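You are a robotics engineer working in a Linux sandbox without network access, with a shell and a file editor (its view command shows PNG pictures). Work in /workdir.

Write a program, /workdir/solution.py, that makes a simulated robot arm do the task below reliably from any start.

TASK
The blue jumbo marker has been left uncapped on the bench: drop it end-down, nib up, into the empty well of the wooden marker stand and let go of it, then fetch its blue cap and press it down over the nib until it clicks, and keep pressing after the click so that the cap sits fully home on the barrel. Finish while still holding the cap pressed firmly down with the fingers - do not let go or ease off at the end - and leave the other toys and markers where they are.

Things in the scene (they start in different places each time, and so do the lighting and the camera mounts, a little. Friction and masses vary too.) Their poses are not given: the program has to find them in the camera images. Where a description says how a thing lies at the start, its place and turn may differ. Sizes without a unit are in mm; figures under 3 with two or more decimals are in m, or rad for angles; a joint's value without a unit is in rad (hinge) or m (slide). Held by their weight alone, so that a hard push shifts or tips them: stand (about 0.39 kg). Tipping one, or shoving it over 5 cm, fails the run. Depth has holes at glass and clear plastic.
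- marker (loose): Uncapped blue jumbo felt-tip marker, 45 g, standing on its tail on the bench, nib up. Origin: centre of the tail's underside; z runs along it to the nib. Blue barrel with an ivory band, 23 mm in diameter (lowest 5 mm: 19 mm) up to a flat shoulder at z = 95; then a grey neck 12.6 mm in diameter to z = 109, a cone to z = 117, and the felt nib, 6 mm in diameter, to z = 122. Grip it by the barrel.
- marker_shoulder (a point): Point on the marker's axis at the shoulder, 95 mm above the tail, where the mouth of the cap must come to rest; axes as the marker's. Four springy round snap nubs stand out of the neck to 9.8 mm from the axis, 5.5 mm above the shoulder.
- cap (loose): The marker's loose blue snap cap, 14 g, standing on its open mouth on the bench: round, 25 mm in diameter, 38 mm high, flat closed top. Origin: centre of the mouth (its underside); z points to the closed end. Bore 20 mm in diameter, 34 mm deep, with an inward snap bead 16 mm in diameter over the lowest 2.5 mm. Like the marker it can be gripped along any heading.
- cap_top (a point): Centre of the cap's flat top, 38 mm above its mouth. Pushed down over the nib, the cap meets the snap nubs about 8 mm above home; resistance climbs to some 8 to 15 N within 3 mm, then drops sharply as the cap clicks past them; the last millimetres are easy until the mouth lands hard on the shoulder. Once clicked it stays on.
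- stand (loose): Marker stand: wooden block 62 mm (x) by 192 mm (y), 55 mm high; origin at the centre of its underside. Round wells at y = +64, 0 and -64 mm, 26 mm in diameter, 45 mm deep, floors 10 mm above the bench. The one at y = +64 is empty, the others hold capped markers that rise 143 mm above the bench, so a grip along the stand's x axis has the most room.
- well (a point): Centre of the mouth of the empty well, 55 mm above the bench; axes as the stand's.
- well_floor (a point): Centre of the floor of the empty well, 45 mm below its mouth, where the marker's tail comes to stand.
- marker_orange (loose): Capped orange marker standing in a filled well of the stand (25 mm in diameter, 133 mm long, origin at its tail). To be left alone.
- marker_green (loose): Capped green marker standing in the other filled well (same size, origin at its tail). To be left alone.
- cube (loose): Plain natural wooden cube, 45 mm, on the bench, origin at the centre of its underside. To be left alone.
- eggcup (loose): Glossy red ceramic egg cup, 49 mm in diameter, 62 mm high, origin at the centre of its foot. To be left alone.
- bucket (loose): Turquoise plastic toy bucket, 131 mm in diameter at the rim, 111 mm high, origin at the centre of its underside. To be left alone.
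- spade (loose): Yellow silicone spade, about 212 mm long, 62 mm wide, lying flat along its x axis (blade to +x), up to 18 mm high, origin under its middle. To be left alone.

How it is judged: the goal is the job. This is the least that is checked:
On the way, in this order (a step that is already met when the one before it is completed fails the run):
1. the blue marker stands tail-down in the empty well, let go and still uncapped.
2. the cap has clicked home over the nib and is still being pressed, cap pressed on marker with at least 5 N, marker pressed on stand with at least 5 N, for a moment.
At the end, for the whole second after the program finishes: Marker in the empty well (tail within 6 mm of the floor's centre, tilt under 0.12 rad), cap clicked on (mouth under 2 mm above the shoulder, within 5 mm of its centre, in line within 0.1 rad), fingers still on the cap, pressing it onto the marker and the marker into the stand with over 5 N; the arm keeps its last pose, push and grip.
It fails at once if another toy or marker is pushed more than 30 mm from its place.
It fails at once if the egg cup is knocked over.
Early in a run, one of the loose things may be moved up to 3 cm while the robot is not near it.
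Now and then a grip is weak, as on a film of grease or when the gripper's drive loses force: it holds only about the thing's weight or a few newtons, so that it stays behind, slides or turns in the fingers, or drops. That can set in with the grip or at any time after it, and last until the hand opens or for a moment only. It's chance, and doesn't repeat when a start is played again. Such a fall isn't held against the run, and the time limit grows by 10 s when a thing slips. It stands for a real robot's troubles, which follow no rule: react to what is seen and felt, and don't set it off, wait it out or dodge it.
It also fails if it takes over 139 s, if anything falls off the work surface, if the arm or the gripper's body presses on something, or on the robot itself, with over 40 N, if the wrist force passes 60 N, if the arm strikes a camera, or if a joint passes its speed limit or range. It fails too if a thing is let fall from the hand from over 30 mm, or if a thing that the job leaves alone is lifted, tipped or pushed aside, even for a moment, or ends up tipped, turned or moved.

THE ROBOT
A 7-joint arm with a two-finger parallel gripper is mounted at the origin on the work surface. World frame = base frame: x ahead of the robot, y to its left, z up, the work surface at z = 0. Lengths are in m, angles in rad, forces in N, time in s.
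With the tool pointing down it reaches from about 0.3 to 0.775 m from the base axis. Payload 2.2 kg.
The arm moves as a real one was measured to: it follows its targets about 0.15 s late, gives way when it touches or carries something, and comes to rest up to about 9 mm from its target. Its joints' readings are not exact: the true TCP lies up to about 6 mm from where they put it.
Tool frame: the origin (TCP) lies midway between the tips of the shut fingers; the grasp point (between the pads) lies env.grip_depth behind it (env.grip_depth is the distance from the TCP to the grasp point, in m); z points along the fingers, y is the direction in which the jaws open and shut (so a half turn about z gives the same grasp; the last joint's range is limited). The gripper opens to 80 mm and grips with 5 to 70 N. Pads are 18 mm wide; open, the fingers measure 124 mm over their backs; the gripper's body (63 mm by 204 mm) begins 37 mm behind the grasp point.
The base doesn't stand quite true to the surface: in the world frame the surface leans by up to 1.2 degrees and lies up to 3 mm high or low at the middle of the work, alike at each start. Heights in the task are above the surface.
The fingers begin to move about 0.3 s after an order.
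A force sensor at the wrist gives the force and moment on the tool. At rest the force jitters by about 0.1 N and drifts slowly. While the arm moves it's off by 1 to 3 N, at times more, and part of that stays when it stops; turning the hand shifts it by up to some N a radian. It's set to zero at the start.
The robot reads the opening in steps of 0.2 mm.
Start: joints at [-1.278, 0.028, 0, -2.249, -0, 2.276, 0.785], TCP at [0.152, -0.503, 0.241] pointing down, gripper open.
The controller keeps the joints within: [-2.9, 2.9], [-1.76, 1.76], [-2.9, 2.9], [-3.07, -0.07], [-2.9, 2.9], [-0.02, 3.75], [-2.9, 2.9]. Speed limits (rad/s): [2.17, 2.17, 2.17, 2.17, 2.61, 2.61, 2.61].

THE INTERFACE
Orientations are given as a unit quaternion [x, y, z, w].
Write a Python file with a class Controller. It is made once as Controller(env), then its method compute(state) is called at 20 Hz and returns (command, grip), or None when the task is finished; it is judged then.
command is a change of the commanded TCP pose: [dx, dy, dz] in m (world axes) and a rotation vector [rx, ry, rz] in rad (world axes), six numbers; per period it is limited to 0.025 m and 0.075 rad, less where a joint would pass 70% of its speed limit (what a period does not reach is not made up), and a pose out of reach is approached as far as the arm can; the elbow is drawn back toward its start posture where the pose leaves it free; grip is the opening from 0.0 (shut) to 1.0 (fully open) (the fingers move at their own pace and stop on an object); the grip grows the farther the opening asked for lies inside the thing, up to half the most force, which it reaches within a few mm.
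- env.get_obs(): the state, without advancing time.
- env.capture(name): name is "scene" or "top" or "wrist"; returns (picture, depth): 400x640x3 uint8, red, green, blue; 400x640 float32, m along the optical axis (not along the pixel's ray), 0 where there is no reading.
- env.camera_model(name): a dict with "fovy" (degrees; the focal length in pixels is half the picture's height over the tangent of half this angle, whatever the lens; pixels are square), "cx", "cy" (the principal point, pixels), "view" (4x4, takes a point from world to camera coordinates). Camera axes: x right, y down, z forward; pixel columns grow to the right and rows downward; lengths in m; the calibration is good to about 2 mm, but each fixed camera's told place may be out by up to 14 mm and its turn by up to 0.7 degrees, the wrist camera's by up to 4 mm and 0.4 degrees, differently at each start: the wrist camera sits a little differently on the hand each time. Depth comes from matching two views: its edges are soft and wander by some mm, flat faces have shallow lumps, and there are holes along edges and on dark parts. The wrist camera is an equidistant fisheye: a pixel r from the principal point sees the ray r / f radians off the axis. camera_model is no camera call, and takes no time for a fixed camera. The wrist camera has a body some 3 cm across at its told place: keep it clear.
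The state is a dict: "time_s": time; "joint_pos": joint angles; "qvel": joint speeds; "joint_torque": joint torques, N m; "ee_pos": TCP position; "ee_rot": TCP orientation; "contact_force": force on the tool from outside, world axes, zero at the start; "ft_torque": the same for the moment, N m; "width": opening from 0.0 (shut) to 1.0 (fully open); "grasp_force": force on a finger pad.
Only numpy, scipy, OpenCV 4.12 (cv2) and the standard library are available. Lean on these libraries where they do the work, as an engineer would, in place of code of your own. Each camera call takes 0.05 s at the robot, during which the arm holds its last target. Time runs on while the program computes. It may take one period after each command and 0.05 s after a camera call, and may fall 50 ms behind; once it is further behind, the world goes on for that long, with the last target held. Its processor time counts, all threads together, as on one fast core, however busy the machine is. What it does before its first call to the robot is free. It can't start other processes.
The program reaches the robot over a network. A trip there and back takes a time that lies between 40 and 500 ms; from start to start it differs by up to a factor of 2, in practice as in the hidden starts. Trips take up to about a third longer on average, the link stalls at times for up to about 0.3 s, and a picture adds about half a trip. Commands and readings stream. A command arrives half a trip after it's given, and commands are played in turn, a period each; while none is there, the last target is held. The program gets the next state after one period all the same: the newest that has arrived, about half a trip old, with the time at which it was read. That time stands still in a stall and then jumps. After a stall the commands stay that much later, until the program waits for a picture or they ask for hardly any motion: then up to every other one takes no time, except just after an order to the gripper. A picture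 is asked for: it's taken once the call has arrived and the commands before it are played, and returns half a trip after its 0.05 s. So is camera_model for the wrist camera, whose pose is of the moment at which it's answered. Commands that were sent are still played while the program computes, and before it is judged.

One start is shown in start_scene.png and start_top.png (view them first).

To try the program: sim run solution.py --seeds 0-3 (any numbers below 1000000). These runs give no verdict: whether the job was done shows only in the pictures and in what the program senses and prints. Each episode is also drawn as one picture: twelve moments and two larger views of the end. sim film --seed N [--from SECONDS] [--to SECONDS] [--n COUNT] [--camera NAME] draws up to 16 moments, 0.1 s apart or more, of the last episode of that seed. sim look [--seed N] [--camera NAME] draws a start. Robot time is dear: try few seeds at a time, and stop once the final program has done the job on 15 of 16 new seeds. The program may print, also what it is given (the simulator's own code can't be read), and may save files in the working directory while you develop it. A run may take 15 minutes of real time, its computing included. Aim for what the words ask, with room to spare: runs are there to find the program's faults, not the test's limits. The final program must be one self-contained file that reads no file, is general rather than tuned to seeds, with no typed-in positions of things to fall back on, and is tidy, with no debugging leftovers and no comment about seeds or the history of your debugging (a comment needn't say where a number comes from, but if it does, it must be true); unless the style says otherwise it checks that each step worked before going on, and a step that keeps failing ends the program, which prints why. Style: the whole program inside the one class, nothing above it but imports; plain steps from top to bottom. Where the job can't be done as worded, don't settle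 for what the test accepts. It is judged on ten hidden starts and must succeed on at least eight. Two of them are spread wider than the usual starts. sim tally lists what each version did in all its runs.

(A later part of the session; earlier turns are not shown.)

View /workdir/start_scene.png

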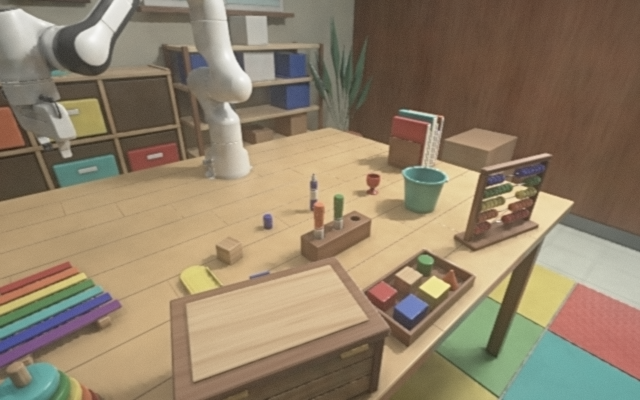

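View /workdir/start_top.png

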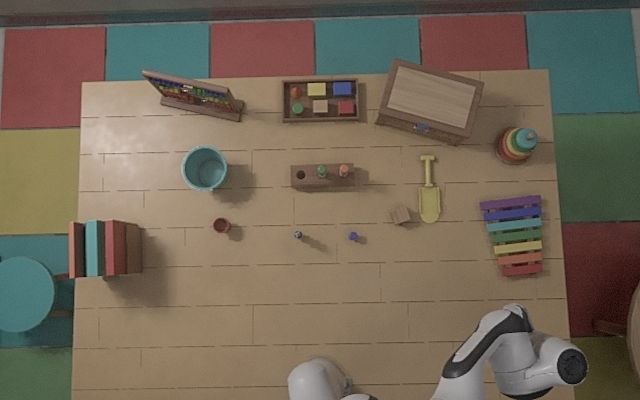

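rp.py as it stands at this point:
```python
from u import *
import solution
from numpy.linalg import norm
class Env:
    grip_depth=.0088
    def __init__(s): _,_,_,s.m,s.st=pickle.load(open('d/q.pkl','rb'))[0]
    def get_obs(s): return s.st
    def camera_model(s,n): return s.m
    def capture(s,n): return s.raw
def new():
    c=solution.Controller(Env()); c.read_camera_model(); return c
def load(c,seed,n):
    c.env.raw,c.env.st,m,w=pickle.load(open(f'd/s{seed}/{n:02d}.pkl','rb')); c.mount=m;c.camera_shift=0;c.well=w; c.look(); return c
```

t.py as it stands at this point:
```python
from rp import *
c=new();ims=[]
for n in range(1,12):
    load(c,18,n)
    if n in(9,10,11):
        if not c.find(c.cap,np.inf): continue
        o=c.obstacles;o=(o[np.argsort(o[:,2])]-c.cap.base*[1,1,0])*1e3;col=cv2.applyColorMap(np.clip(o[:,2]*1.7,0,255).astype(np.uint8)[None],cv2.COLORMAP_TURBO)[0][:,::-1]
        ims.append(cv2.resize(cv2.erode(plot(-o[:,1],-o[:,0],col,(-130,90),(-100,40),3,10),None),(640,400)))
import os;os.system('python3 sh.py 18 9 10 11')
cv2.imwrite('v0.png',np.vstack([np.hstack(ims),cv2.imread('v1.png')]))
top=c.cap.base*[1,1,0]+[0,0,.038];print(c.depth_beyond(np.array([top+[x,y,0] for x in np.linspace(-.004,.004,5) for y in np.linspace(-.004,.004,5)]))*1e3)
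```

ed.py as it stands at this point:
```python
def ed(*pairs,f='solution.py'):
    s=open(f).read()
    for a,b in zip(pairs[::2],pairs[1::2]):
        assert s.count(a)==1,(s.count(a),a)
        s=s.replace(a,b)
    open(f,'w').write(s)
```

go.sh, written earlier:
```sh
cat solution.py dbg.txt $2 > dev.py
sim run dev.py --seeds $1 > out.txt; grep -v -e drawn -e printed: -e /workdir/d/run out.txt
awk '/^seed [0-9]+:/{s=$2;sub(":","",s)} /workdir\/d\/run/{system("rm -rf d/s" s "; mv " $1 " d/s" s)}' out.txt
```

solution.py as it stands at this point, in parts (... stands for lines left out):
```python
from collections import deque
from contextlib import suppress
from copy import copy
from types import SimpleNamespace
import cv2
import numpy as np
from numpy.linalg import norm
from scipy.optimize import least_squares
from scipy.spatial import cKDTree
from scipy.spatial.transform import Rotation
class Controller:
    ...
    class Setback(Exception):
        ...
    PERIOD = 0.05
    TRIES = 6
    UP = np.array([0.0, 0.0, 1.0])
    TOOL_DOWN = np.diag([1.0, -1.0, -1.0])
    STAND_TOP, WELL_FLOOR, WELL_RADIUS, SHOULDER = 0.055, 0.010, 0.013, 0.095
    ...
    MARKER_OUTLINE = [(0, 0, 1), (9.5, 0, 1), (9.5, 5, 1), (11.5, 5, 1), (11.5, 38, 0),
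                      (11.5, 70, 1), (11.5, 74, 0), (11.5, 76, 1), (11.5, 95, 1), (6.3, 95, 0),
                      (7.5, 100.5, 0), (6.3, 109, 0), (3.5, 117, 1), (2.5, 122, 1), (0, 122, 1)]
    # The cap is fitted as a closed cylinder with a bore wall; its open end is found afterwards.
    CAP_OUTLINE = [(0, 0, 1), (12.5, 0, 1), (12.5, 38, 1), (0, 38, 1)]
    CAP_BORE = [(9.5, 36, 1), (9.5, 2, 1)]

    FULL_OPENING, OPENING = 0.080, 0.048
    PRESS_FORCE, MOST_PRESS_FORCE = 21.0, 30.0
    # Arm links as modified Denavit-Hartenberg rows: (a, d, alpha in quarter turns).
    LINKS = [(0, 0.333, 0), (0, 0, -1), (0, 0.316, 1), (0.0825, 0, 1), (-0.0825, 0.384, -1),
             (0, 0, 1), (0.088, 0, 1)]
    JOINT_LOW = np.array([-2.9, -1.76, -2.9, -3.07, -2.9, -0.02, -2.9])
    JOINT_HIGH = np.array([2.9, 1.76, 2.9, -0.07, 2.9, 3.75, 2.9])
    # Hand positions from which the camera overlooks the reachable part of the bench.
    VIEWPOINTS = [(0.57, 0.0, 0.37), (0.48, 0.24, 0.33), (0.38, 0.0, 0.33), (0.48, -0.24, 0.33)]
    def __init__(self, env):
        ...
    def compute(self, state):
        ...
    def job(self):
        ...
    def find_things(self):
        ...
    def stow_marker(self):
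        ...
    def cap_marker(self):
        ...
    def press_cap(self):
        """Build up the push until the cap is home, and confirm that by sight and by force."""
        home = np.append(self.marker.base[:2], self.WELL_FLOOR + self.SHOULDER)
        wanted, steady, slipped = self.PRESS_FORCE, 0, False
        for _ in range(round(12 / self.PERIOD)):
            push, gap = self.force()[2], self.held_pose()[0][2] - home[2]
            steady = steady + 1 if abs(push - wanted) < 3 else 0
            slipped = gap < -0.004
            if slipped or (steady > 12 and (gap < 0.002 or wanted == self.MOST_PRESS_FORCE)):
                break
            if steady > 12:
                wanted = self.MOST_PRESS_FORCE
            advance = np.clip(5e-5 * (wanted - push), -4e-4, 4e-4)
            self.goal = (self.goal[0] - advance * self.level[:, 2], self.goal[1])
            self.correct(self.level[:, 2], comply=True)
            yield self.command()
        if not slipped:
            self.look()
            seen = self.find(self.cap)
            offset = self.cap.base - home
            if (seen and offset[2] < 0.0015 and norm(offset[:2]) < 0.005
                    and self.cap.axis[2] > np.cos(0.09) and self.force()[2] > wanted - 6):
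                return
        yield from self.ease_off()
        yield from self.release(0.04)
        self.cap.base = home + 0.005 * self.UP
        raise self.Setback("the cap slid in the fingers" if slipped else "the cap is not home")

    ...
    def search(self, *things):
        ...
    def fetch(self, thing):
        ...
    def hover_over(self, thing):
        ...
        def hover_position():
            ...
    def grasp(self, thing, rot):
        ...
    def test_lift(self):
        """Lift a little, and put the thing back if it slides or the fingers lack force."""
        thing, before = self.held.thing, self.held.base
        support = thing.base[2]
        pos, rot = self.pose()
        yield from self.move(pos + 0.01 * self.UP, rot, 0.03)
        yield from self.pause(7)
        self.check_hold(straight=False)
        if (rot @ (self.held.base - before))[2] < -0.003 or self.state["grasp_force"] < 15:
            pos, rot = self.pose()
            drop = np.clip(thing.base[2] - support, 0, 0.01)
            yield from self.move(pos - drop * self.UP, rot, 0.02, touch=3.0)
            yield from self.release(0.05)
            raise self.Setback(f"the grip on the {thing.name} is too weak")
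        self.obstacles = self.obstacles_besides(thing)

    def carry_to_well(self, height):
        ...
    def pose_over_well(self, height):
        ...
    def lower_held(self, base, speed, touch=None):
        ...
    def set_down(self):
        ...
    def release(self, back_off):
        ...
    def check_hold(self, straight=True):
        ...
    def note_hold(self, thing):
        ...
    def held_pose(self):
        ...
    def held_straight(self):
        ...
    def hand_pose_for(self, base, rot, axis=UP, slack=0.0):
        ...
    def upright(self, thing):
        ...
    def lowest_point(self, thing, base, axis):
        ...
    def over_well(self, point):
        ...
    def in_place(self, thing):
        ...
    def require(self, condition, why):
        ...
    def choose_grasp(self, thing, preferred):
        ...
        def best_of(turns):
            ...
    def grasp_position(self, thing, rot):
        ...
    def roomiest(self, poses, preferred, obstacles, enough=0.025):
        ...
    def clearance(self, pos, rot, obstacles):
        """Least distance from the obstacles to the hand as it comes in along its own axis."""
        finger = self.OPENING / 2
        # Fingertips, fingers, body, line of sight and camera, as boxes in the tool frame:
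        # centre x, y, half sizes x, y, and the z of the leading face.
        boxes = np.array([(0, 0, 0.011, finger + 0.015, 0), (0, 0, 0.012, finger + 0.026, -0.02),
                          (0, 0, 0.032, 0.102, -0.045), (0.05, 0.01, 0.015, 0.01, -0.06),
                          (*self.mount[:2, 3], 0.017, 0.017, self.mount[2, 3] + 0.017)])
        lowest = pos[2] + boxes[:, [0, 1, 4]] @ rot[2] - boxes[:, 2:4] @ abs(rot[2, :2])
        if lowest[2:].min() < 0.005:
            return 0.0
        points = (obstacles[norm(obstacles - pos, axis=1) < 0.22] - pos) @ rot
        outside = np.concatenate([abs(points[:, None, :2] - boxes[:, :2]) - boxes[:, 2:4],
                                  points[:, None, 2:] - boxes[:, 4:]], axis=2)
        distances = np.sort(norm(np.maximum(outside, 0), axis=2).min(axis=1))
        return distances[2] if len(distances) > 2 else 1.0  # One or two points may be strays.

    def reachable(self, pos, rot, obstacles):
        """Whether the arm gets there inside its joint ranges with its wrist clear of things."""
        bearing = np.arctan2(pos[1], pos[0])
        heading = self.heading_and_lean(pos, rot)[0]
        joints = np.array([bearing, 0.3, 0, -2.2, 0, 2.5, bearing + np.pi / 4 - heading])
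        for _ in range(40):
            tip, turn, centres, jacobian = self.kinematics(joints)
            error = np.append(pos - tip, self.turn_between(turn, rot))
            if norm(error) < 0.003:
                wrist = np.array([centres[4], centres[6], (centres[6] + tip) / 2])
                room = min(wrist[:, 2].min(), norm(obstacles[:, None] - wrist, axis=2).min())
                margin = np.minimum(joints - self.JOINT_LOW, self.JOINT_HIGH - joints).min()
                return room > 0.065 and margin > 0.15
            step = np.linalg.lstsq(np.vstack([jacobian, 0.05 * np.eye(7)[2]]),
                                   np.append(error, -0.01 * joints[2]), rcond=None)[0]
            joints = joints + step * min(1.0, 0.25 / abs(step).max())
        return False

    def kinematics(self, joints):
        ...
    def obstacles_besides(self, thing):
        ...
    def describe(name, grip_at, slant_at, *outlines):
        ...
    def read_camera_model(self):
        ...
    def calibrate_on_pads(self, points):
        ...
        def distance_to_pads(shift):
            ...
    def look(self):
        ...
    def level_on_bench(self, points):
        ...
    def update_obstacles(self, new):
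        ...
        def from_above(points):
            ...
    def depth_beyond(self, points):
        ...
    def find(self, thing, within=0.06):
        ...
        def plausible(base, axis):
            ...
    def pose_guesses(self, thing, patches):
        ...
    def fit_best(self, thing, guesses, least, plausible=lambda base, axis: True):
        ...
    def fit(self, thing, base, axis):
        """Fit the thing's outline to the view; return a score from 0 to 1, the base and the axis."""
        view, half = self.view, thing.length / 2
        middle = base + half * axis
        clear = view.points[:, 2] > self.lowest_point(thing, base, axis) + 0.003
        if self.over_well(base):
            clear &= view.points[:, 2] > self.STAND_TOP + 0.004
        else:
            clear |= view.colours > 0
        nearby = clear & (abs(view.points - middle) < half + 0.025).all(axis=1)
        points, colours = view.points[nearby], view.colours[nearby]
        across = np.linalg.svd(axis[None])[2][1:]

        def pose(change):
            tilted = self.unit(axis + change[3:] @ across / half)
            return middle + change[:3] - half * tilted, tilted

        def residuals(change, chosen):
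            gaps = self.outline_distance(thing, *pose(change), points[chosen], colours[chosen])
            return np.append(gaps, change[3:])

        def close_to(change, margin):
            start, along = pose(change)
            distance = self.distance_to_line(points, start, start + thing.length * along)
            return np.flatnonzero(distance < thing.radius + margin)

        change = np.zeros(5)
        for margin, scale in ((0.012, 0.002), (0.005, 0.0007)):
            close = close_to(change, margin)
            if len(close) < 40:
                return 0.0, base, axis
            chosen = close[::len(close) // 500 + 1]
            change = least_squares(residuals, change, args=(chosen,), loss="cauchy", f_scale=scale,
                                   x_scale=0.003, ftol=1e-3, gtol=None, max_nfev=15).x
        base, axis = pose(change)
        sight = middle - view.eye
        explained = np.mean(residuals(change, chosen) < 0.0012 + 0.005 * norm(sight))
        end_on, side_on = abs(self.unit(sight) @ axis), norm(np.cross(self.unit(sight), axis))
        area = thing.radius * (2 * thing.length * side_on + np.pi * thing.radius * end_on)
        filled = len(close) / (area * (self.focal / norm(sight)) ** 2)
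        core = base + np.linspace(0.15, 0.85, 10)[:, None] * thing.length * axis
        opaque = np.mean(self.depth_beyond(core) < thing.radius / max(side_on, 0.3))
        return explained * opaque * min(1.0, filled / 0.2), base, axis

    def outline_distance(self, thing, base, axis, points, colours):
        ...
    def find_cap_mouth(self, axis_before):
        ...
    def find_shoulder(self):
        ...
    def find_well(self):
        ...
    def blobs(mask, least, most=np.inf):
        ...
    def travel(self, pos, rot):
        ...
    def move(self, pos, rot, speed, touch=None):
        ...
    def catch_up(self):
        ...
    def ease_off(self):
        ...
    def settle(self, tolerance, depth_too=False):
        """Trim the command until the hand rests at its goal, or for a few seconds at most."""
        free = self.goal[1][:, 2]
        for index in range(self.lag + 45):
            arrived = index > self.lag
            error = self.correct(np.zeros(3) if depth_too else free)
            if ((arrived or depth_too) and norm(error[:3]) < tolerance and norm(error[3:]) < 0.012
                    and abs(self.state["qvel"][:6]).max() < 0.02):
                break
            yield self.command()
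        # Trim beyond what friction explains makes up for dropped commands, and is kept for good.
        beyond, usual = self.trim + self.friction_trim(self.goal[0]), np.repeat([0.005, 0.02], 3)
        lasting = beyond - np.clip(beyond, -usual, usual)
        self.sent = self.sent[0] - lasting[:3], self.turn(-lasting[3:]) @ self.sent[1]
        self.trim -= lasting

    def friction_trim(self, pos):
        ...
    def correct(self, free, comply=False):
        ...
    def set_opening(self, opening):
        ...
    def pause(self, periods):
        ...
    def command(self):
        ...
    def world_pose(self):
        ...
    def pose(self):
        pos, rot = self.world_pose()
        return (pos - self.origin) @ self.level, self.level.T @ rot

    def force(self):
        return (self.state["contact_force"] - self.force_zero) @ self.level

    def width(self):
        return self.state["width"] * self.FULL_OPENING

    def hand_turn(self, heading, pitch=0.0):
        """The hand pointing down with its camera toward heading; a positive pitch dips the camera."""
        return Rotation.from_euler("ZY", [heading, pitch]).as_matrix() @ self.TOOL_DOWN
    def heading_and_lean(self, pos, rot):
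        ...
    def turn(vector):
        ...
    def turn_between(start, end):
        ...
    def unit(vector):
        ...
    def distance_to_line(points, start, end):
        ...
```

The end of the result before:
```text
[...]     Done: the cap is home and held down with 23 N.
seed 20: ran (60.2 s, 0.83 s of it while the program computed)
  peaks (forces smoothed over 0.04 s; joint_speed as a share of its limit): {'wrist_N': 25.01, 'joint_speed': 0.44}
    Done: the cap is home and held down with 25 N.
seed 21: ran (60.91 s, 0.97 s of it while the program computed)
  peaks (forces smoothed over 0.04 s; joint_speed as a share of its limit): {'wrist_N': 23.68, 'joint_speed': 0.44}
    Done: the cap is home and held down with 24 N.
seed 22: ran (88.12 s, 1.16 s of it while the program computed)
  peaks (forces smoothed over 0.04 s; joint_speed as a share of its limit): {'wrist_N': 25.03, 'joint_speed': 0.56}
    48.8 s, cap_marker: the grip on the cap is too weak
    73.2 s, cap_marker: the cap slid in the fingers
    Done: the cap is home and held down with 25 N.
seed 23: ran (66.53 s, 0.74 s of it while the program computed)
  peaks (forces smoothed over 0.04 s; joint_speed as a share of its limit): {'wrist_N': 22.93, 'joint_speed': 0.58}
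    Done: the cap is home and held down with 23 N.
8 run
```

```bash
cd /workdir; cat > t.py <<'E'
from rp import *
c=new()
for n in range(1,10):
    load(c,18,n)
c.find(c.cap,np.inf);ob=c.obstacles_besides(c.cap);print(c.cap.base)
for p in (0,.18,.35):
    T=[c.hand_turn(h,p) for h in np.radians(np.arange(150,250,10))]
    print([(round(1e3*c.clearance(c.grasp_position(c.cap,r),r,ob)),bool(c.reachable(c.grasp_position(c.cap,r),r,ob))) for r in T])
E
python3 t.py; awk '$1>33&&$1<43' d/s18/log; tail -48 d/s17/trace | awk 'NR%2'| tr -s ' ' | sed 's/err.*F/F/'; tail -2 d/s17/log; awk '$1>66&&$1<73&&NR%2' d/s22/trace | tr -s ' ' | sed 's/err.*F/F/'; for s in 16 17 19 20 21 22 23; do python3 - $s <<'E'
import sys,re,numpy as np
out=[]
for l in open(f'd/s{sys.argv[1]}/trace'):
    g=[np.array(x.split(),float) for x in re.findall(r'\[([^\]]*)\]',l)]
    if len(g)==6 and 10<g[5][2]<56 and abs(g[5][:2]).max()<10: out.append((np.hypot(*g[5][:2]),np.linalg.norm(g[4])))
o=np.array(out);print(sys.argv[1],'rim offs',o[:3,0].round(1),'maxF',o[:,1].max().round(1))
E
done
```

```text
[0.6173 0.3928 0.0002]
[(0, False), (0, False), (0, False), (0, False), (0, False), (0, False), (0, False), (0, False), (0, False), (0, False)]
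[(0, False), (0, False), (0, False), (4, False), (8, False), (8, False), (4, False), (0, False), (0, False), (0, False)]
[(0, False), (1, False), (10, False), (16, False), (20, False), (19, False), (14, False), (8, False), (1, False), (0, False)]
34.4 look 8 tcp [712.7 122.2 157.2] lag 11 q [ 0.2  0.7 -0.  -1.5 -0.1  2.2 -0.3]
34.4     marker True [0.98] [711.9 121.1  10.2] [  0.2  -0.2 100. ]
34.4     room 32.0 [182.9   1.  -20. ] 10674
38.4 look 9 tcp [561.9 380.1 132. ] lag 11 q [ 0.6  0.5 -0.  -2.  -0.5  2.7 -1.3]
38.4     cap True [0.4, 1.0] [617.3 392.8   0.2] [ -1.    2.6 100. ]
42.5 look 10 tcp [616.1 390.8 144.1] lag 11 q [ 0.7  0.7 -0.2 -1.5  0.1  2.2  0. ]
42.5     cap True [1.0] [621.8 389.4   0. ] [ -1.5   0.  100. ]
53.76 [616.9 53.9 165.7] F [-0.1 0.5 -0.4] w 24.3 35 [ -1.8 -1.2 144. ]
54.96 [620.3 53.4 165.7] F [-0.2 -0.2 -0.1] w 24.3 35 [ 1.7 -1.8 143.9]
55.36 [620.3 53.4 165.7] F [ 0. -0.5 -0.1] w 24.3 35 [ 1.7 -1.8 143.9]
55.76 [619.7 53.4 163.6] F [-0.2 -0.2 -0.4] w 24.3 35 [ 1.1 -1.8 141.9]
56.16 [619.6 53.5 154.7] F [-0.9 -0.9 -0.1] w 24.3 35 [ 0.9 -1.7 132.9]
56.56 [619.7 53.7 144.2] F [-0.8 -0.3 -0.3] w 24.3 35 [ 1. -1.5 122.5]
56.96 [619.8 53.9 137.2] F [-0.1 -0.4 -0.2] w 24.3 35 [ 1.1 -1.4 115.4]
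57.36 [619.9 53.9 136.4] F [ 0.1 -0.3 -0.1] w 24.3 35 [ 1.3 -1.4 114.7]
57.76 [619.9 53.9 136.4] F [-0.3 0.1 -0.3] w 24.3 35 [ 1.3 -1.4 114.7]
58.16 [619.9 53.9 135.3] F [-0.4 0.3 1.4] w 24.3 35 [ 1.3 -1.4 113.6]
58.56 [620.3 54. 135.1] F [-0.2 -0.3 3.4] w 24.3 35 [ 1.7 -1.3 113.4]
58.97 [620.7 54.1 134.9] F [-0.9 0.1 6.3] w 24.3 35 [ 2.2 -1.2 113.1]
59.36 [621.2 54.2 134.7] F [-0.7 0.1 9.1] w 24.3 35 [ 2.7 -1.1 112.9]
59.76 [621.6 54.3 134.5] F [-0.7 -0.2 11.8] w 24.3 35 [ 3.2 -1. 112.7]
60.16 [622.1 54.4 134.3] F [-1.2 -0.3 14.4] w 24.3 35 [ 3.6 -0.9 112.5]
60.56 [622.5 54.4 134.1] F [-1.4 -0.8 17.5] w 24.3 35 [ 4.1 -0.8 112.4]
60.96 [622.7 54.4 133.9] F [-1.8 -0.4 19.3] w 24.3 35 [ 4.3 -0.9 112.2]
61.36 [622.7 54.4 133.8] F [-2.1 -0.4 21.7] w 24.3 35 [ 4.4 -0.9 112.1]
61.76 [622.7 54.3 133.6] F [-2.4 -0.4 23.7] w 24.3 35 [ 4.4 -0.9 111.9]
62.17 [619.9 54.1 129. ] F [ 0.6 -1.8 4. ] w 24.3 35 [ 1.4 -1.2 107.2]
62.56 [619.3 54.2 125.5] F [-1.8 -0.5 20.8] w 24.3 35 [ 0.9 -1. 103.8]
62.96 [619.3 54.2 125.4] F [-2. -0.7 23.7] w 24.3 35 [ 0.9 -1.1 103.7]
63.37 [619.5 54.2 125.3] F [-2.6 -0.7 26.8] w 24.3 35 [ 1.2 -1.1 103.6]
63.76 [619.6 54.2 125.2] F [-2.6 -0.5 29.2] w 24.3 35 [ 1.3 -1.1 103.5]
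64.8 look 14 tcp [619.2  54.4 125.7] lag 13 q [ 0.1  0.4 -0.  -2.  -0.   2.5 -0.9]
64.8     cap True [1.0] [619.3  55.7 105.3] [ -0.3  -2.  100. ]
66.19 [601.2 48.4 147.3] F [-0.2 -0.4 -0. ] w 24.6 16 [ 1.1 -1.5 125.5]
66.59 [601.4 48.6 138.6] F [ 0. 0.2 -0. ] w 24.6 16 [ 1.3 -1.2 116.8]
66.99 [601.6 48.7 136.4] F [0.3 0.3 0.2] w 24.6 16 [ 1.5 -1.1 114.6]
67.39 [601.6 48.7 136.4] F [ 0.1 -0. 0.5] w 24.6 16 [ 1.5 -1.1 114.6]
67.79 [601.6 48.7 136.1] F [ 0.5 -0. 0.4] w 24.6 16 [ 1.5 -1.2 114.2]
68.19 [601.8 48.6 134. ] F [ 0.2 -0.2 1.3] w 24.6 16 [ 1.7 -1.2 112.2]
68.59 [601.9 48.6 131.2] F [ 0.2 -0.2 2. ] w 24.6 16 [ 1.8 -1.2 109.4]
68.99 [601.8 48.6 128.1] F [-0.3 -0.4 2.5] w 24.6 16 [ 1.7 -1.2 106.3]
69.39 [602. 48.7 126.1] F [0.3 0.3 3.3] w 24.5 35 [ 2. -1.1 104.3]
69.79 [602.4 48.7 125.8] F [-0.4 0.2 5.9] w 24.5 35 [ 2.4 -1.1 104. ]
70.19 [602.6 48.8 125.1] F [-1. -0.4 8.1] w 24.5 35 [ 2.6 -1.1 103.3]
70.59 [602.6 48.4 118.7] F [-1. -0.3 6. ] w 24.5 35 [ 2.5 -1.4 96.9]
70.99 [602.8 48.5 118.8] F [-1.7 -0.5 5.4] w 24.5 35 [ 2.7 -1.3 97. ]
71.39 [603.2 48.7 119.2] F [-0. -0.2 0.8] w 24.5 35 
71.79 [603.2 48.7 119.2] F [ 0.1 -0.1 0.9] w 24.5 35 
72.19 [603.2 48.8 119.2] F [0.2 0.2 0.3] w 40.1 0 
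72.59 [603.2 48.7 119.2] F [-0.1 0.3 0.4] w 55.9 0 
72.99 [603.2 48.8 119.2] F [0.1 0.3 0. ] w 56.1 0 
16 rim offs [0.2 0.3 0.4] maxF 0.9
17 rim offs [0.1 0.1 0.3] maxF 1.4
19 rim offs [0.4 0.3 0.2] maxF 1.3
20 rim offs [0.4 0.3 0.2] maxF 1.1
21 rim offs [0.7 0.4 0.4] maxF 1.1
22 rim offs [0.4 0.3 0.2] maxF 1.1
23 rim offs [0.5 0.4 0.2] maxF 1.3
```

```bash
cd /workdir; python3 - <<'E'
from ed import ed
s=open('solution.py').read()
def between(a,b): return s[s.index(a):s.index(b)]
ed(between("        # Fingertips, fingers","        lowest = pos[2]"),
"""        # Fingertips, fingers, body, flange, line of sight and camera, as boxes in the tool frame:
        # centre x, y, half sizes x, y, and the z of the leading face.
        boxes = np.array([(0, 0, 0.011, finger + 0.015, 0), (0, 0, 0.012, finger + 0.026, -0.02),
                          (0, 0, 0.032, 0.102, -0.045), (0, 0, 0.045, 0.03, -0.11),
                          (0.05, 0.01, 0.015, 0.01, -0.06),
                          (*self.mount[:2, 3], 0.017, 0.017, self.mount[2, 3] + 0.017)])
""","[centres[4], centres[6], (centres[6] + tip) / 2]","[centres[4], centres[6]]",
"room > 0.065 and margin > 0.15","room > 0.07 and margin > 0.08",
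"""            advance = np.clip(5e-5 * (wanted - push), -4e-4, 4e-4)
""","""            advance = np.clip(4e-5 * (wanted - push), -4e-4, 4e-4)
            if push > 1.5:  # Under load the hand gives way outward.
                self.trim[:2] -= 0.15 * advance * self.unit(home[:2])
""",
'self.state["grasp_force"] < 15:','not self.grips_firmly():',
"""            if (seen and offset[2] < 0.0015 and norm(offset[:2]) < 0.005
                    and self.cap.axis[2] > np.cos(0.09) and self.force()[2] > wanted - 6):
                return
""","""            seated = offset[2] < 0.0015 and norm(offset[:2]) < 0.007 and self.cap.axis[2] > 0.996
            if seen and seated and self.grips_firmly() and self.force()[2] > wanted - 6:
                return
""",
"""    def width(self):""","""    def grips_firmly(self):
        return self.state["grasp_force"] > 25

    def width(self):""",
'else "the cap is not home")','else "the cap is not held home")')
E
cat > t.py <<'E'
from rp import *
c=new();ob=np.array([[2,2,0.]])
for z in (.02,.2):
 for r in (.28,.3,.33,.36,.39,.42,.6,.75,.78,.8):
    print(z,r,*[''.join('#' if c.reachable(np.array([r,0,z]),c.hand_turn(np.radians(a),p),ob) else '.' for a in range(0,360,15)) for p in (0,.18,.35)])
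E
python3 t.py; bash go.sh 17-18;  awk '$1>33' d/s18/log | tr -s ' '|cut -c1-120; for s in 17 18; do tail -36 d/s$s/trace | awk 'NR%3==0'| tr -s ' ' | sed 's/err.*F/F/'; done; awk '$1>38&&$1<52&&NR%3==0' d/s18/trace | tr -s ' ' | cut -c1-150;  cp $(grep 'seed 18 drawn' out.txt | awk '{print $NF}') v0.png
```

View /workdir/v0.png

```text
0.02 0.28 ........................ ############...######### ###########....#########
0.02 0.3 ##############...####### ############...######### ###########....#########
0.02 0.33 ##############...####### ##############.######### ############...#########
0.02 0.36 ##############...####### ##############.######### ############...#########
0.02 0.39 ##############...####### ##############.######### #############..#########
0.02 0.42 ##############...####### #############..######### #############..#########
0.02 0.6 ##############...####### ##############.######### #############..#########
0.02 0.75 ##############...####### ##############..######## ....#########..######...
0.02 0.78 ##############...####### ....##########..#####... .....########..#####....
0.02 0.8 ##############...####### ......########..###..... .......#######.###......
0.2 0.28 ........................ #####...............#### ######.............#####
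0.2 0.3 ##############...####### #######...........###### #######...........######
0.2 0.33 ##############...####### ##########......######## #########.......########
0.2 0.36 ##############...####### ##############..######## ##########.....#########
0.2 0.39 ##############...####### ##############..######## #############..#########
0.2 0.42 ##############...####### ##############..######## #############..#########
0.2 0.6 ##############...####### ##############..######## #############..#########
0.2 0.75 ##############...####### ##############..######## ....##########..#####...
0.2 0.78 ##############...####### ....##########..#####... .....#########..####....
0.2 0.8 ##############...####### ......########..###..... ......########..###.....
seed 17: ran (66.74 s, 0.75 s of it while the program computed)
  peaks (forces smoothed over 0.04 s; joint_speed as a share of its limit): {'wrist_N': 30.03, 'joint_speed': 0.55}
    Done: the cap is home and held down with 30 N.
seed 18: ran (68.37 s, 0.96 s of it while the program computed)
  peaks (forces smoothed over 0.04 s; joint_speed as a share of its limit): {'wrist_N': 20.72, 'joint_speed': 0.46}
    Done: the cap is home and held down with 21 N.
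2 run
34.3 look 8 tcp [713.7 122.6 157.3] lag 11 q [ 0.2 0.7 -0. -1.5 -0.1 2.2 -0.3]
34.3 marker True [0.97] [712.5 121.6 10. ] [ -0.2 0.1 100. ]
34.3 room 24.9 [202.9 4. -9.5] 10743
38.7 look 9 tcp [584.2 375. 132.1] lag 11 q [ 0.4 0.6 0.2 -1.8 -0.3 2.6 -2. ]
38.7 cap True [0.44, 1.0] [618.3 392.1 -0.1] [ 1. -0.1 100. ]
38.7 room 16.4 [202.9 7.8 -18.5] 11150
44.7 look 10 tcp [613.9 390.2 44.1] lag 11 q [ 0.6 0.8 -0.1 -1.8 -0.2 2.9 -2. ]
44.7 cap True [1.0] [615.2 390.7 -0. ] [ 0.4 0.2 100. ]
47.6 held [11.8 -0.6 19.1] [-35.2 0.7 -93.6] w 24.3 gf 35.0
48.9 look 11 tcp [620.1 392.2 29.9] lag 11 q [ 0.6 0.9 -0.1 -1.7 -0.1 2.9 -2. ]
48.9 cap True [1.0] [615.7 390.8 7.9] [ 1.1 -0.2 100. ]
48.9 held [11.9 0.1 19. ] [-35.5 0.5 -93.5] w 24.3 gf 35.0
48.9 room 72.8 [ 72.9 -19.9 5.8] 10853
54.3 look 12 tcp [708.4 116.6 199.5] lag 11 q [ 0.5 0.8 -0.4 -1.3 -0. 1.9 -0.3]
54.3 cap True [1.0] [709.8 121.3 177.6] [ -0.7 -2.7 100. ]
54.3 held [11.8 -0.1 19.1] [-35.3 0.8 -93.6] w 24.3 gf 35.0
54.3 room 37.7 [ 72.9 -19.9 5.7] 10746
54.3 marker True [0.98] [713. 120.6 10.1] [ -0.1 -0.7 100. ]
58.7 look 13 tcp [713.5 115.3 161.9] lag 11 q [ 0.4 0.8 -0.2 -1.3 -0.2 1.9 -0.2]
58.7 cap True [1.0] [714.8 119.4 140. ] [ -0.4 -0.4 100. ]
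58.7 held [11.6 -0.1 19.1] [-35. 0.5 -93.7] w 24.3 gf 35.0
58.7 marker True [0.9, 0.54, 0.54, 0.57, 0.78, 0.6] [711.9 121.7 10.2] [ -0.4 -0.1 100. ]
66.9 look 14 tcp [710.4 117.6 126.8] lag 11 q [ 0.4 0.9 -0.2 -1.3 -0.2 2. -0.1]
66.9 cap True [1.0] [711.8 121.7 104.9] [ -0.1 -0.3 100. ]
57.87 [619.8 54.3 136.4] F [0. 0.4 0.5] w 24.3 35 [ 1.1 -1.5 114.7]
58.47 [620. 54.3 135.4] F [-0.5 0.4 2. ] w 24.3 35 [ 1.2 -1.4 113.6]
59.07 [620.5 54.5 134.9] F [-0.5 0.6 5.9] w 24.3 35 [ 1.8 -1.3 113.2]
59.67 [621.1 54.6 134.6] F [-0.5 0.5 10.1] w 24.3 35 [ 2.4 -1.2 112.8]
60.27 [621.6 54.7 134.3] F [-0.9 0.5 14.1] w 24.3 35 [ 3. -1. 112.5]
60.87 [622. 54.8 134. ] F [-1.3 0.3 17.9] w 24.3 35 [ 3.5 -1. 112.3]
61.47 [622.3 54.8 133.8] F [-1.6 0.3 21.7] w 24.3 35 [ 3.9 -1. 112.1]
62.07 [621.1 54.6 132. ] F [1.2 1.9 7.3] w 24.3 35 [ 2.6 -1.2 110.3]
62.67 [618.6 54.6 125.8] F [-0.8 0.5 18.5] w 24.3 35 [ 0.1 -1.2 104. ]
63.27 [618.8 54.5 125.6] F [-1.4 0.4 23.1] w 24.3 35 [ 0.3 -1.3 103.9]
63.88 [619. 54.4 125.5] F [-2.2 0. 27.1] w 24.3 35 [ 0.6 -1.3 103.8]
64.47 [618.7 54.6 125.9] F [-1.9 0.3 30.2] w 24.3 35 [ 0.3 -1.2 104.2]
59.69 [713.1 116.2 161.1] F [ 0.3 -0.2 0.1] w 24.3 35 [ 3.2 -1.8 139.2]
60.29 [708. 116.8 148.1] F [-0.1 0.5 -0.3] w 24.3 35 [ -2.1 -1.3 126.2]
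60.89 [708. 117.1 137.5] F [-0.3 0.3 0.2] w 24.3 35 [ -2.1 -0.9 115.5]
61.49 [708.2 117.1 137.2] F [-0.4 0.4 -0. ] w 24.3 35 [ -1.9 -1. 115.2]
62.10 [709. 117.3 135.3] F [0.1 0.4 1.8] w 24.3 35 [ -1.1 -0.8 113.4]
62.69 [710.7 117.5 134.3] F [-0. 0.4 5.3] w 24.3 35 [ 0.8 -0.6 112.3]
63.29 [710.9 117.2 133.6] F [-0.2 0.6 8.3] w 24.3 35 [ 0.9 -0.8 111.7]
63.90 [710.8 117.1 126.9] F [-1.2 0.1 7. ] w 24.3 35 [ 0.8 -1. 105. ]
64.49 [710.7 117.2 126.7] F [-1.6 0.2 11.3] w 24.3 35 [ 0.7 -0.9 104.8]
65.10 [710.7 117.2 126.6] F [-1.6 0.2 15.1] w 24.3 35 [ 0.7 -0.9 104.6]
65.70 [710.6 117.3 126.4] F [-1.9 -0. 18.1] w 24.3 35 [ 0.6 -0.9 104.5]
66.29 [710.4 117.6 126.8] F [-1.9 0.4 20.8] w 24.3 35 [ 0.5 -0.7 104.8]
38.02 [584.3 373.7 160.6] err [ 0.2 -0.8 4.7] [ -3.6 20.8 -20.3] trim [ 3.4 2.2 -2. 9.8 -15.1 0. ] F [0.7 0.7 1.4] w 47.9 0 
39.36 [584.6 375. 132.2] err [ 1.1 -1.2 -4.7] [-78.4 155.3 -16.9] trim [-0.7 -0.3 0.6 -2.5 3.7 0. ] F [-0.3 -0.4 0.3] w 47.9 0 
39.96 [581.9 376.5 135.9] err [-0.4 -0.3 -1.6] [-8.7 30.4 2.1] trim [ 3.5 2.4 -1.9 11.7 -22.3 0. ] F [ 0.7 -0.6 0.5] w 47.9 0 
40.56 [587.5 376. 109.2] err [-5.7 -5.3 3.2] [-3.7 4.5 4.4] trim [ 5. 4.3 -1.1 11.7 -24.6 0. ] F [-0.3 0.3 0.7] w 47.9 0 
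41.16 [602.4 383.8 69.8] err [-4.3 -3.2 3.9] [-4.4 1.4 -2. ] trim [ 7.1 6.8 0.1 11.7 -24.6 0. ] F [ 0.1 0.1 -0.7] w 47.9 0 
41.77 [613.9 391. 47.1] err [0.7 1.2 1.1] [ 1.3 1.6 -14.4] trim [ 7.6 7. 0.3 11.7 -24.6 0. ] F [ 0.2 0.4 -0.1] w 47.9 0 
42.37 [615.4 392. 47.4] err [2.2 2.2 1.5] [ 2.5 0.5 -14.1] trim [ 6.3 5.6 -0.4 11.7 -24.6 0. ] F [0.1 0.5 0.2] w 47.9 0 
42.96 [615.4 391.5 46.4] err [2.2 1.7 0.4] [ 1.1 1.6 -14.2] trim [ 4.9 4.4 -1.1 11.7 -24.6 0. ] F [-0. 0.1 0. ] w 47.9 0 
43.56 [615.4 391.3 45.4] err [ 2.3 1.5 -0.5] [ 1.2 1.2 -14. ] trim [ 3.7 3.4 -1.7 11.7 -24.6 0. ] F [0.6 0.4 0.2] w 47.9 0 
44.77 [613.9 390.2 44.1] err [ 0.9 0.5 -2.1] [ 1.9 0.8 -13.5] trim [ 2.9 2.9 -2.1 11.7 -24.6 0. ] F [0.1 0.2 0.1] w 47.9 0 
45.36 [613.6 389.8 43.2] err [-0.2 -0.2 0.4] [ 3. 1. -13.8] trim [ 2.7 2.7 -2.1 11.7 -24.6 0. ] F [ 0.2 -0.2 0.7] w 47.9 0 
45.96 [613.5 388.8 21.9] err [-4.6 -3.1 -0.2] [ 1.9 5.5 -14. ] trim [ 5. 4.3 -1.4 11.7 -24.6 0. ] F [-0.3 -0.4 0. ] w 47.9 0 
46.57 [617.5 391.7 22. ] err [-0.6 -0.3 0.3] [ 6.8 -0.4 -12.9] trim [ 6.4 5.2 -1.1 11.7 -24.6 0. ] F [-0.2 0.5 0.3] w 47.9 0 
47.17 [619.1 392.7 22. ] err [0.9 0.8 0.3] [ 8.5 -2.3 -12.5] trim [ 6.4 5.2 -1.1 11.7 -24.6 0. ] F [-0. 0.2 0.2] w 47.9 0 
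47.76 [619.1 392.8 22. ] err [1. 0.8 0.3] [ 2.7 -0.7 -3.9] trim [ 0.3 0.6 0.8 -1.7 0.3 0. ] F [0. 0.2 0.1] w 24.3 35 [-96. 268.5 -0. ]
49.02 [620.1 392.2 29.9] err [ 1.1 -0.5 -2.7] [ 2.3 4.6 -8.6] trim [-3.4 -2.1 2. -9.7 15.2 0. ] F [-0.3 -0.1 0.2] w 24.3 35 [-95.5 268.6 7.9]
49.61 [621. 392.7 32.2] err [ 2.1 0. -7.2] [ 4. 2.2 -8.2] trim [-3.4 -2.1 2. -9.7 15.2 0. ] F [ 0.2 -0.4 -0.1] w 24.3 35 [-94.6 269.2 10.3]
50.21 [625.7 395.3 102.2] err [ 7. 2.5 -10.3] [ 5.8 -4.7 -9.5] trim [-3.4 -2.1 2. -9.7 15.2 0. ] F [-1.9 -0.3 -0.1] w 24.3 35 [-89.7 271.8 80.2]
50.81 [623.6 393.2 181.5] err [ 4.7 0.5 -4.3] [-10.2 -24.7 59.1] trim [-0.8 -0.5 0.5 -2.4 3.8 0. ] F [-1.5 0.7 -0.4] w 24.3 35 [-91.9 269.6 159.5]
51.42 [625.9 380.8 189.7] err [ 1.8 3.8 -3.5] [ -48.2 -130.6 484.7] trim [0. 0. 0. 0. 0. 0.] F [ 0.7 0.2 -0.9] w 24.3 35 [-90.1 257.5 167.8]
```

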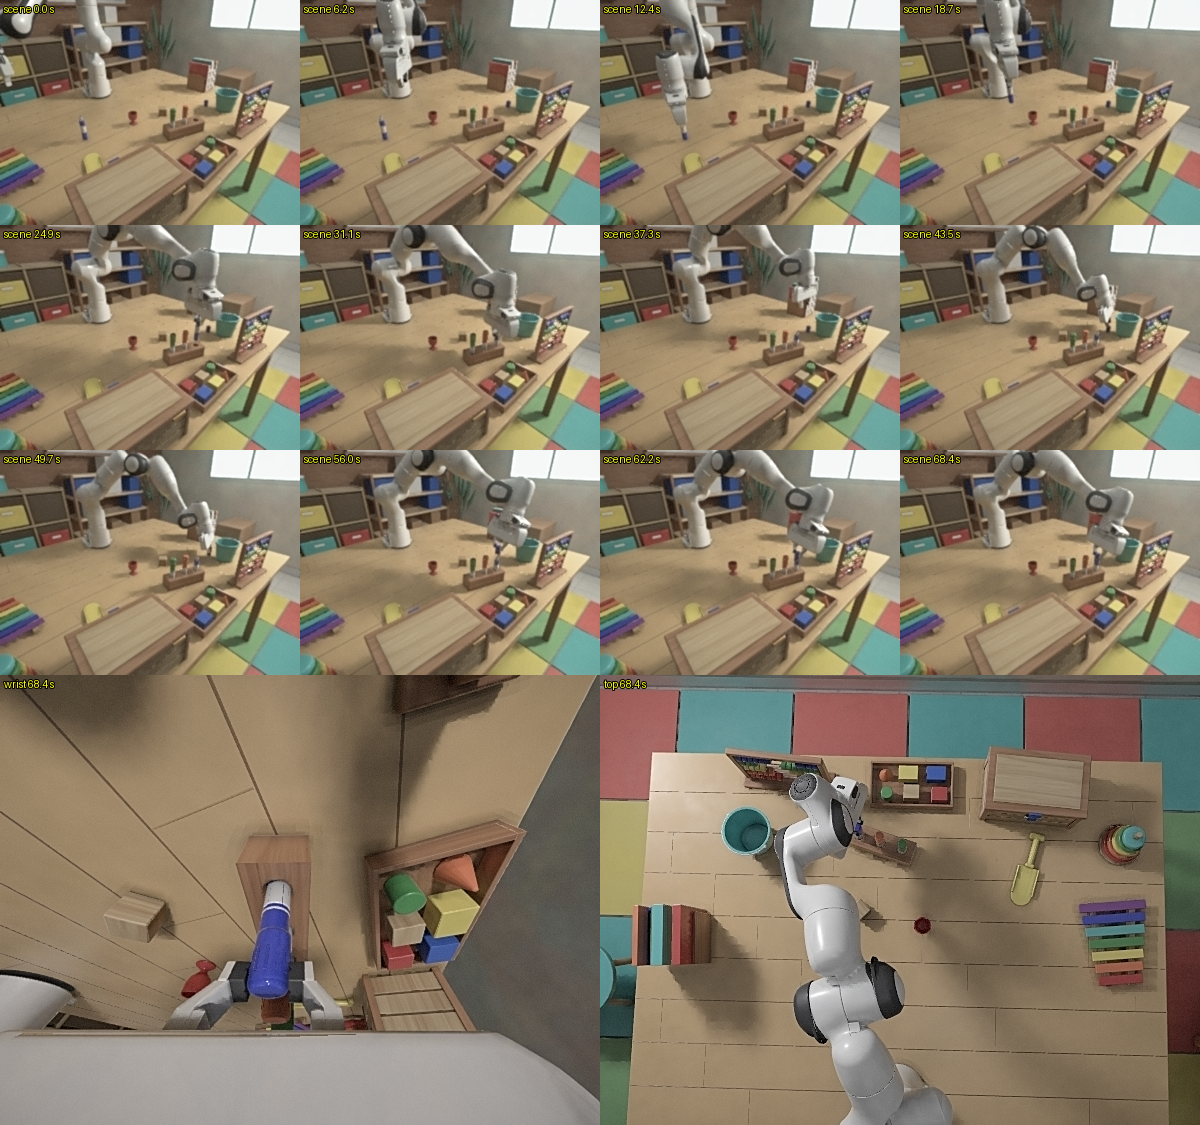

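```bash
cd /workdir; python3 - <<'E'
from ed import ed
s=open('solution.py').read()
def between(a,b): return s[s.index(a):s.index(b)]
ed(between("        wanted, steady, slipped","            if push > 1.5"),
"""        steady, slipped = 0, False
        for _ in range(round(12 / self.PERIOD)):
            push, gap = self.force()[2], self.held_pose()[0][2] - home[2]
            wanted = self.HOLD_FORCE if gap < 0.002 else self.MOST_CLICK_FORCE
            steady = steady + 1 if push > wanted - 3 else 0
            slipped = gap < -0.004
            if slipped or steady > 12:
                break
            advance = np.clip(4e-5 * (wanted - push), 0, 4e-4)
""","PRESS_FORCE, MOST_PRESS_FORCE = 21.0, 30.0","HOLD_FORCE, MOST_CLICK_FORCE = 20.0, 33.0",
"self.force()[2] > wanted - 6","self.force()[2] > self.HOLD_FORCE - 6",
"""        nearby = clear &""","""        if self.held and self.held.thing is not thing:
            clear &= view.points[:, 2] < self.held_pose()[0][2] - 0.002
        nearby = clear &""",
"        free = self.goal[1][:, 2]\n","        free = self.level[:, 2] if self.held else self.goal[1][:, 2]\n")
E
bash go.sh 24-25 dc.txt; bash go.sh 26-27 dm.txt; awk 'length>100{print FILENAME":"NR": "length}' solution.py; wc -l solution.py
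```

```text
seed 24: stopped at 139.01 s: out of time (139.01 s, 2.26 s of it while the program computed)
  peaks (forces smoothed over 0.04 s; joint_speed as a share of its limit): {'wrist_N': 4.27, 'joint_speed': 0.44}
    45.7 s, cap_marker: the cap slipped out of the fingers
    57.4 s: setting the cap down for a better grip
    75.5 s: setting the cap down for a better grip
    92.1 s: setting the cap down for a better grip
    108.5 s: setting the cap down for a better grip
    124.8 s: setting the cap down for a better grip
seed 25: stopped at 90.79 s: the arm or the gripper's body pressed on something with over 40 N (arm wrist2 on picture_books_c2) (90.79 s, 1.23 s of it while the program computed)
  peaks (forces smoothed over 0.04 s; joint_speed as a share of its limit): {'wrist_N': 3.8, 'joint_speed': 0.44}
    49.0 s, cap_marker: the grip on the cap is too weak
    61.7 s, cap_marker: the cap slipped out of the fingers
    78.3 s: setting the cap down for a better grip
2 run
seed 26: ran (34.63 s, 1.01 s of it while the program computed)
  peaks (forces smoothed over 0.04 s; joint_speed as a share of its limit): {'wrist_N': 1.45, 'joint_speed': 0.44}
    19.9 s, stow_marker: the marker slipped out of the fingers
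    27.3 s, stow_marker: there is no room for the hand
    28.7 s, stow_marker: there is no room for the hand
    30.2 s, stow_marker: there is no room for the hand
    31.6 s, stow_marker: there is no room for the hand
    33.1 s, stow_marker: there is no room for the hand
    Stopping: stow_marker failed 6 times, as listed above.
seed 27: ran (110.17 s, 1.81 s of it while the program computed)
  peaks (forces smoothed over 0.04 s; joint_speed as a share of its limit): {'wrist_N': 20.67, 'joint_speed': 0.63}
    11.1 s, stow_marker: the marker has moved
    24.5 s, stow_marker: the marker slipped out of the fingers
    39.8 s: setting the marker down for a better grip
    Done: the cap is home and held down with 21 N.
2 run
solution.py:271: 102
solution.py:336: 102
solution.py:499: 102
solution.py:643: 101
solution.py:734: 102
solution.py:781: 101
solution.py:782: 103
solution.py:806: 102
solution.py:820: 102
solution.py:876: 103
solution.py:918: 102
solution.py:922: 101
945 solution.py
```

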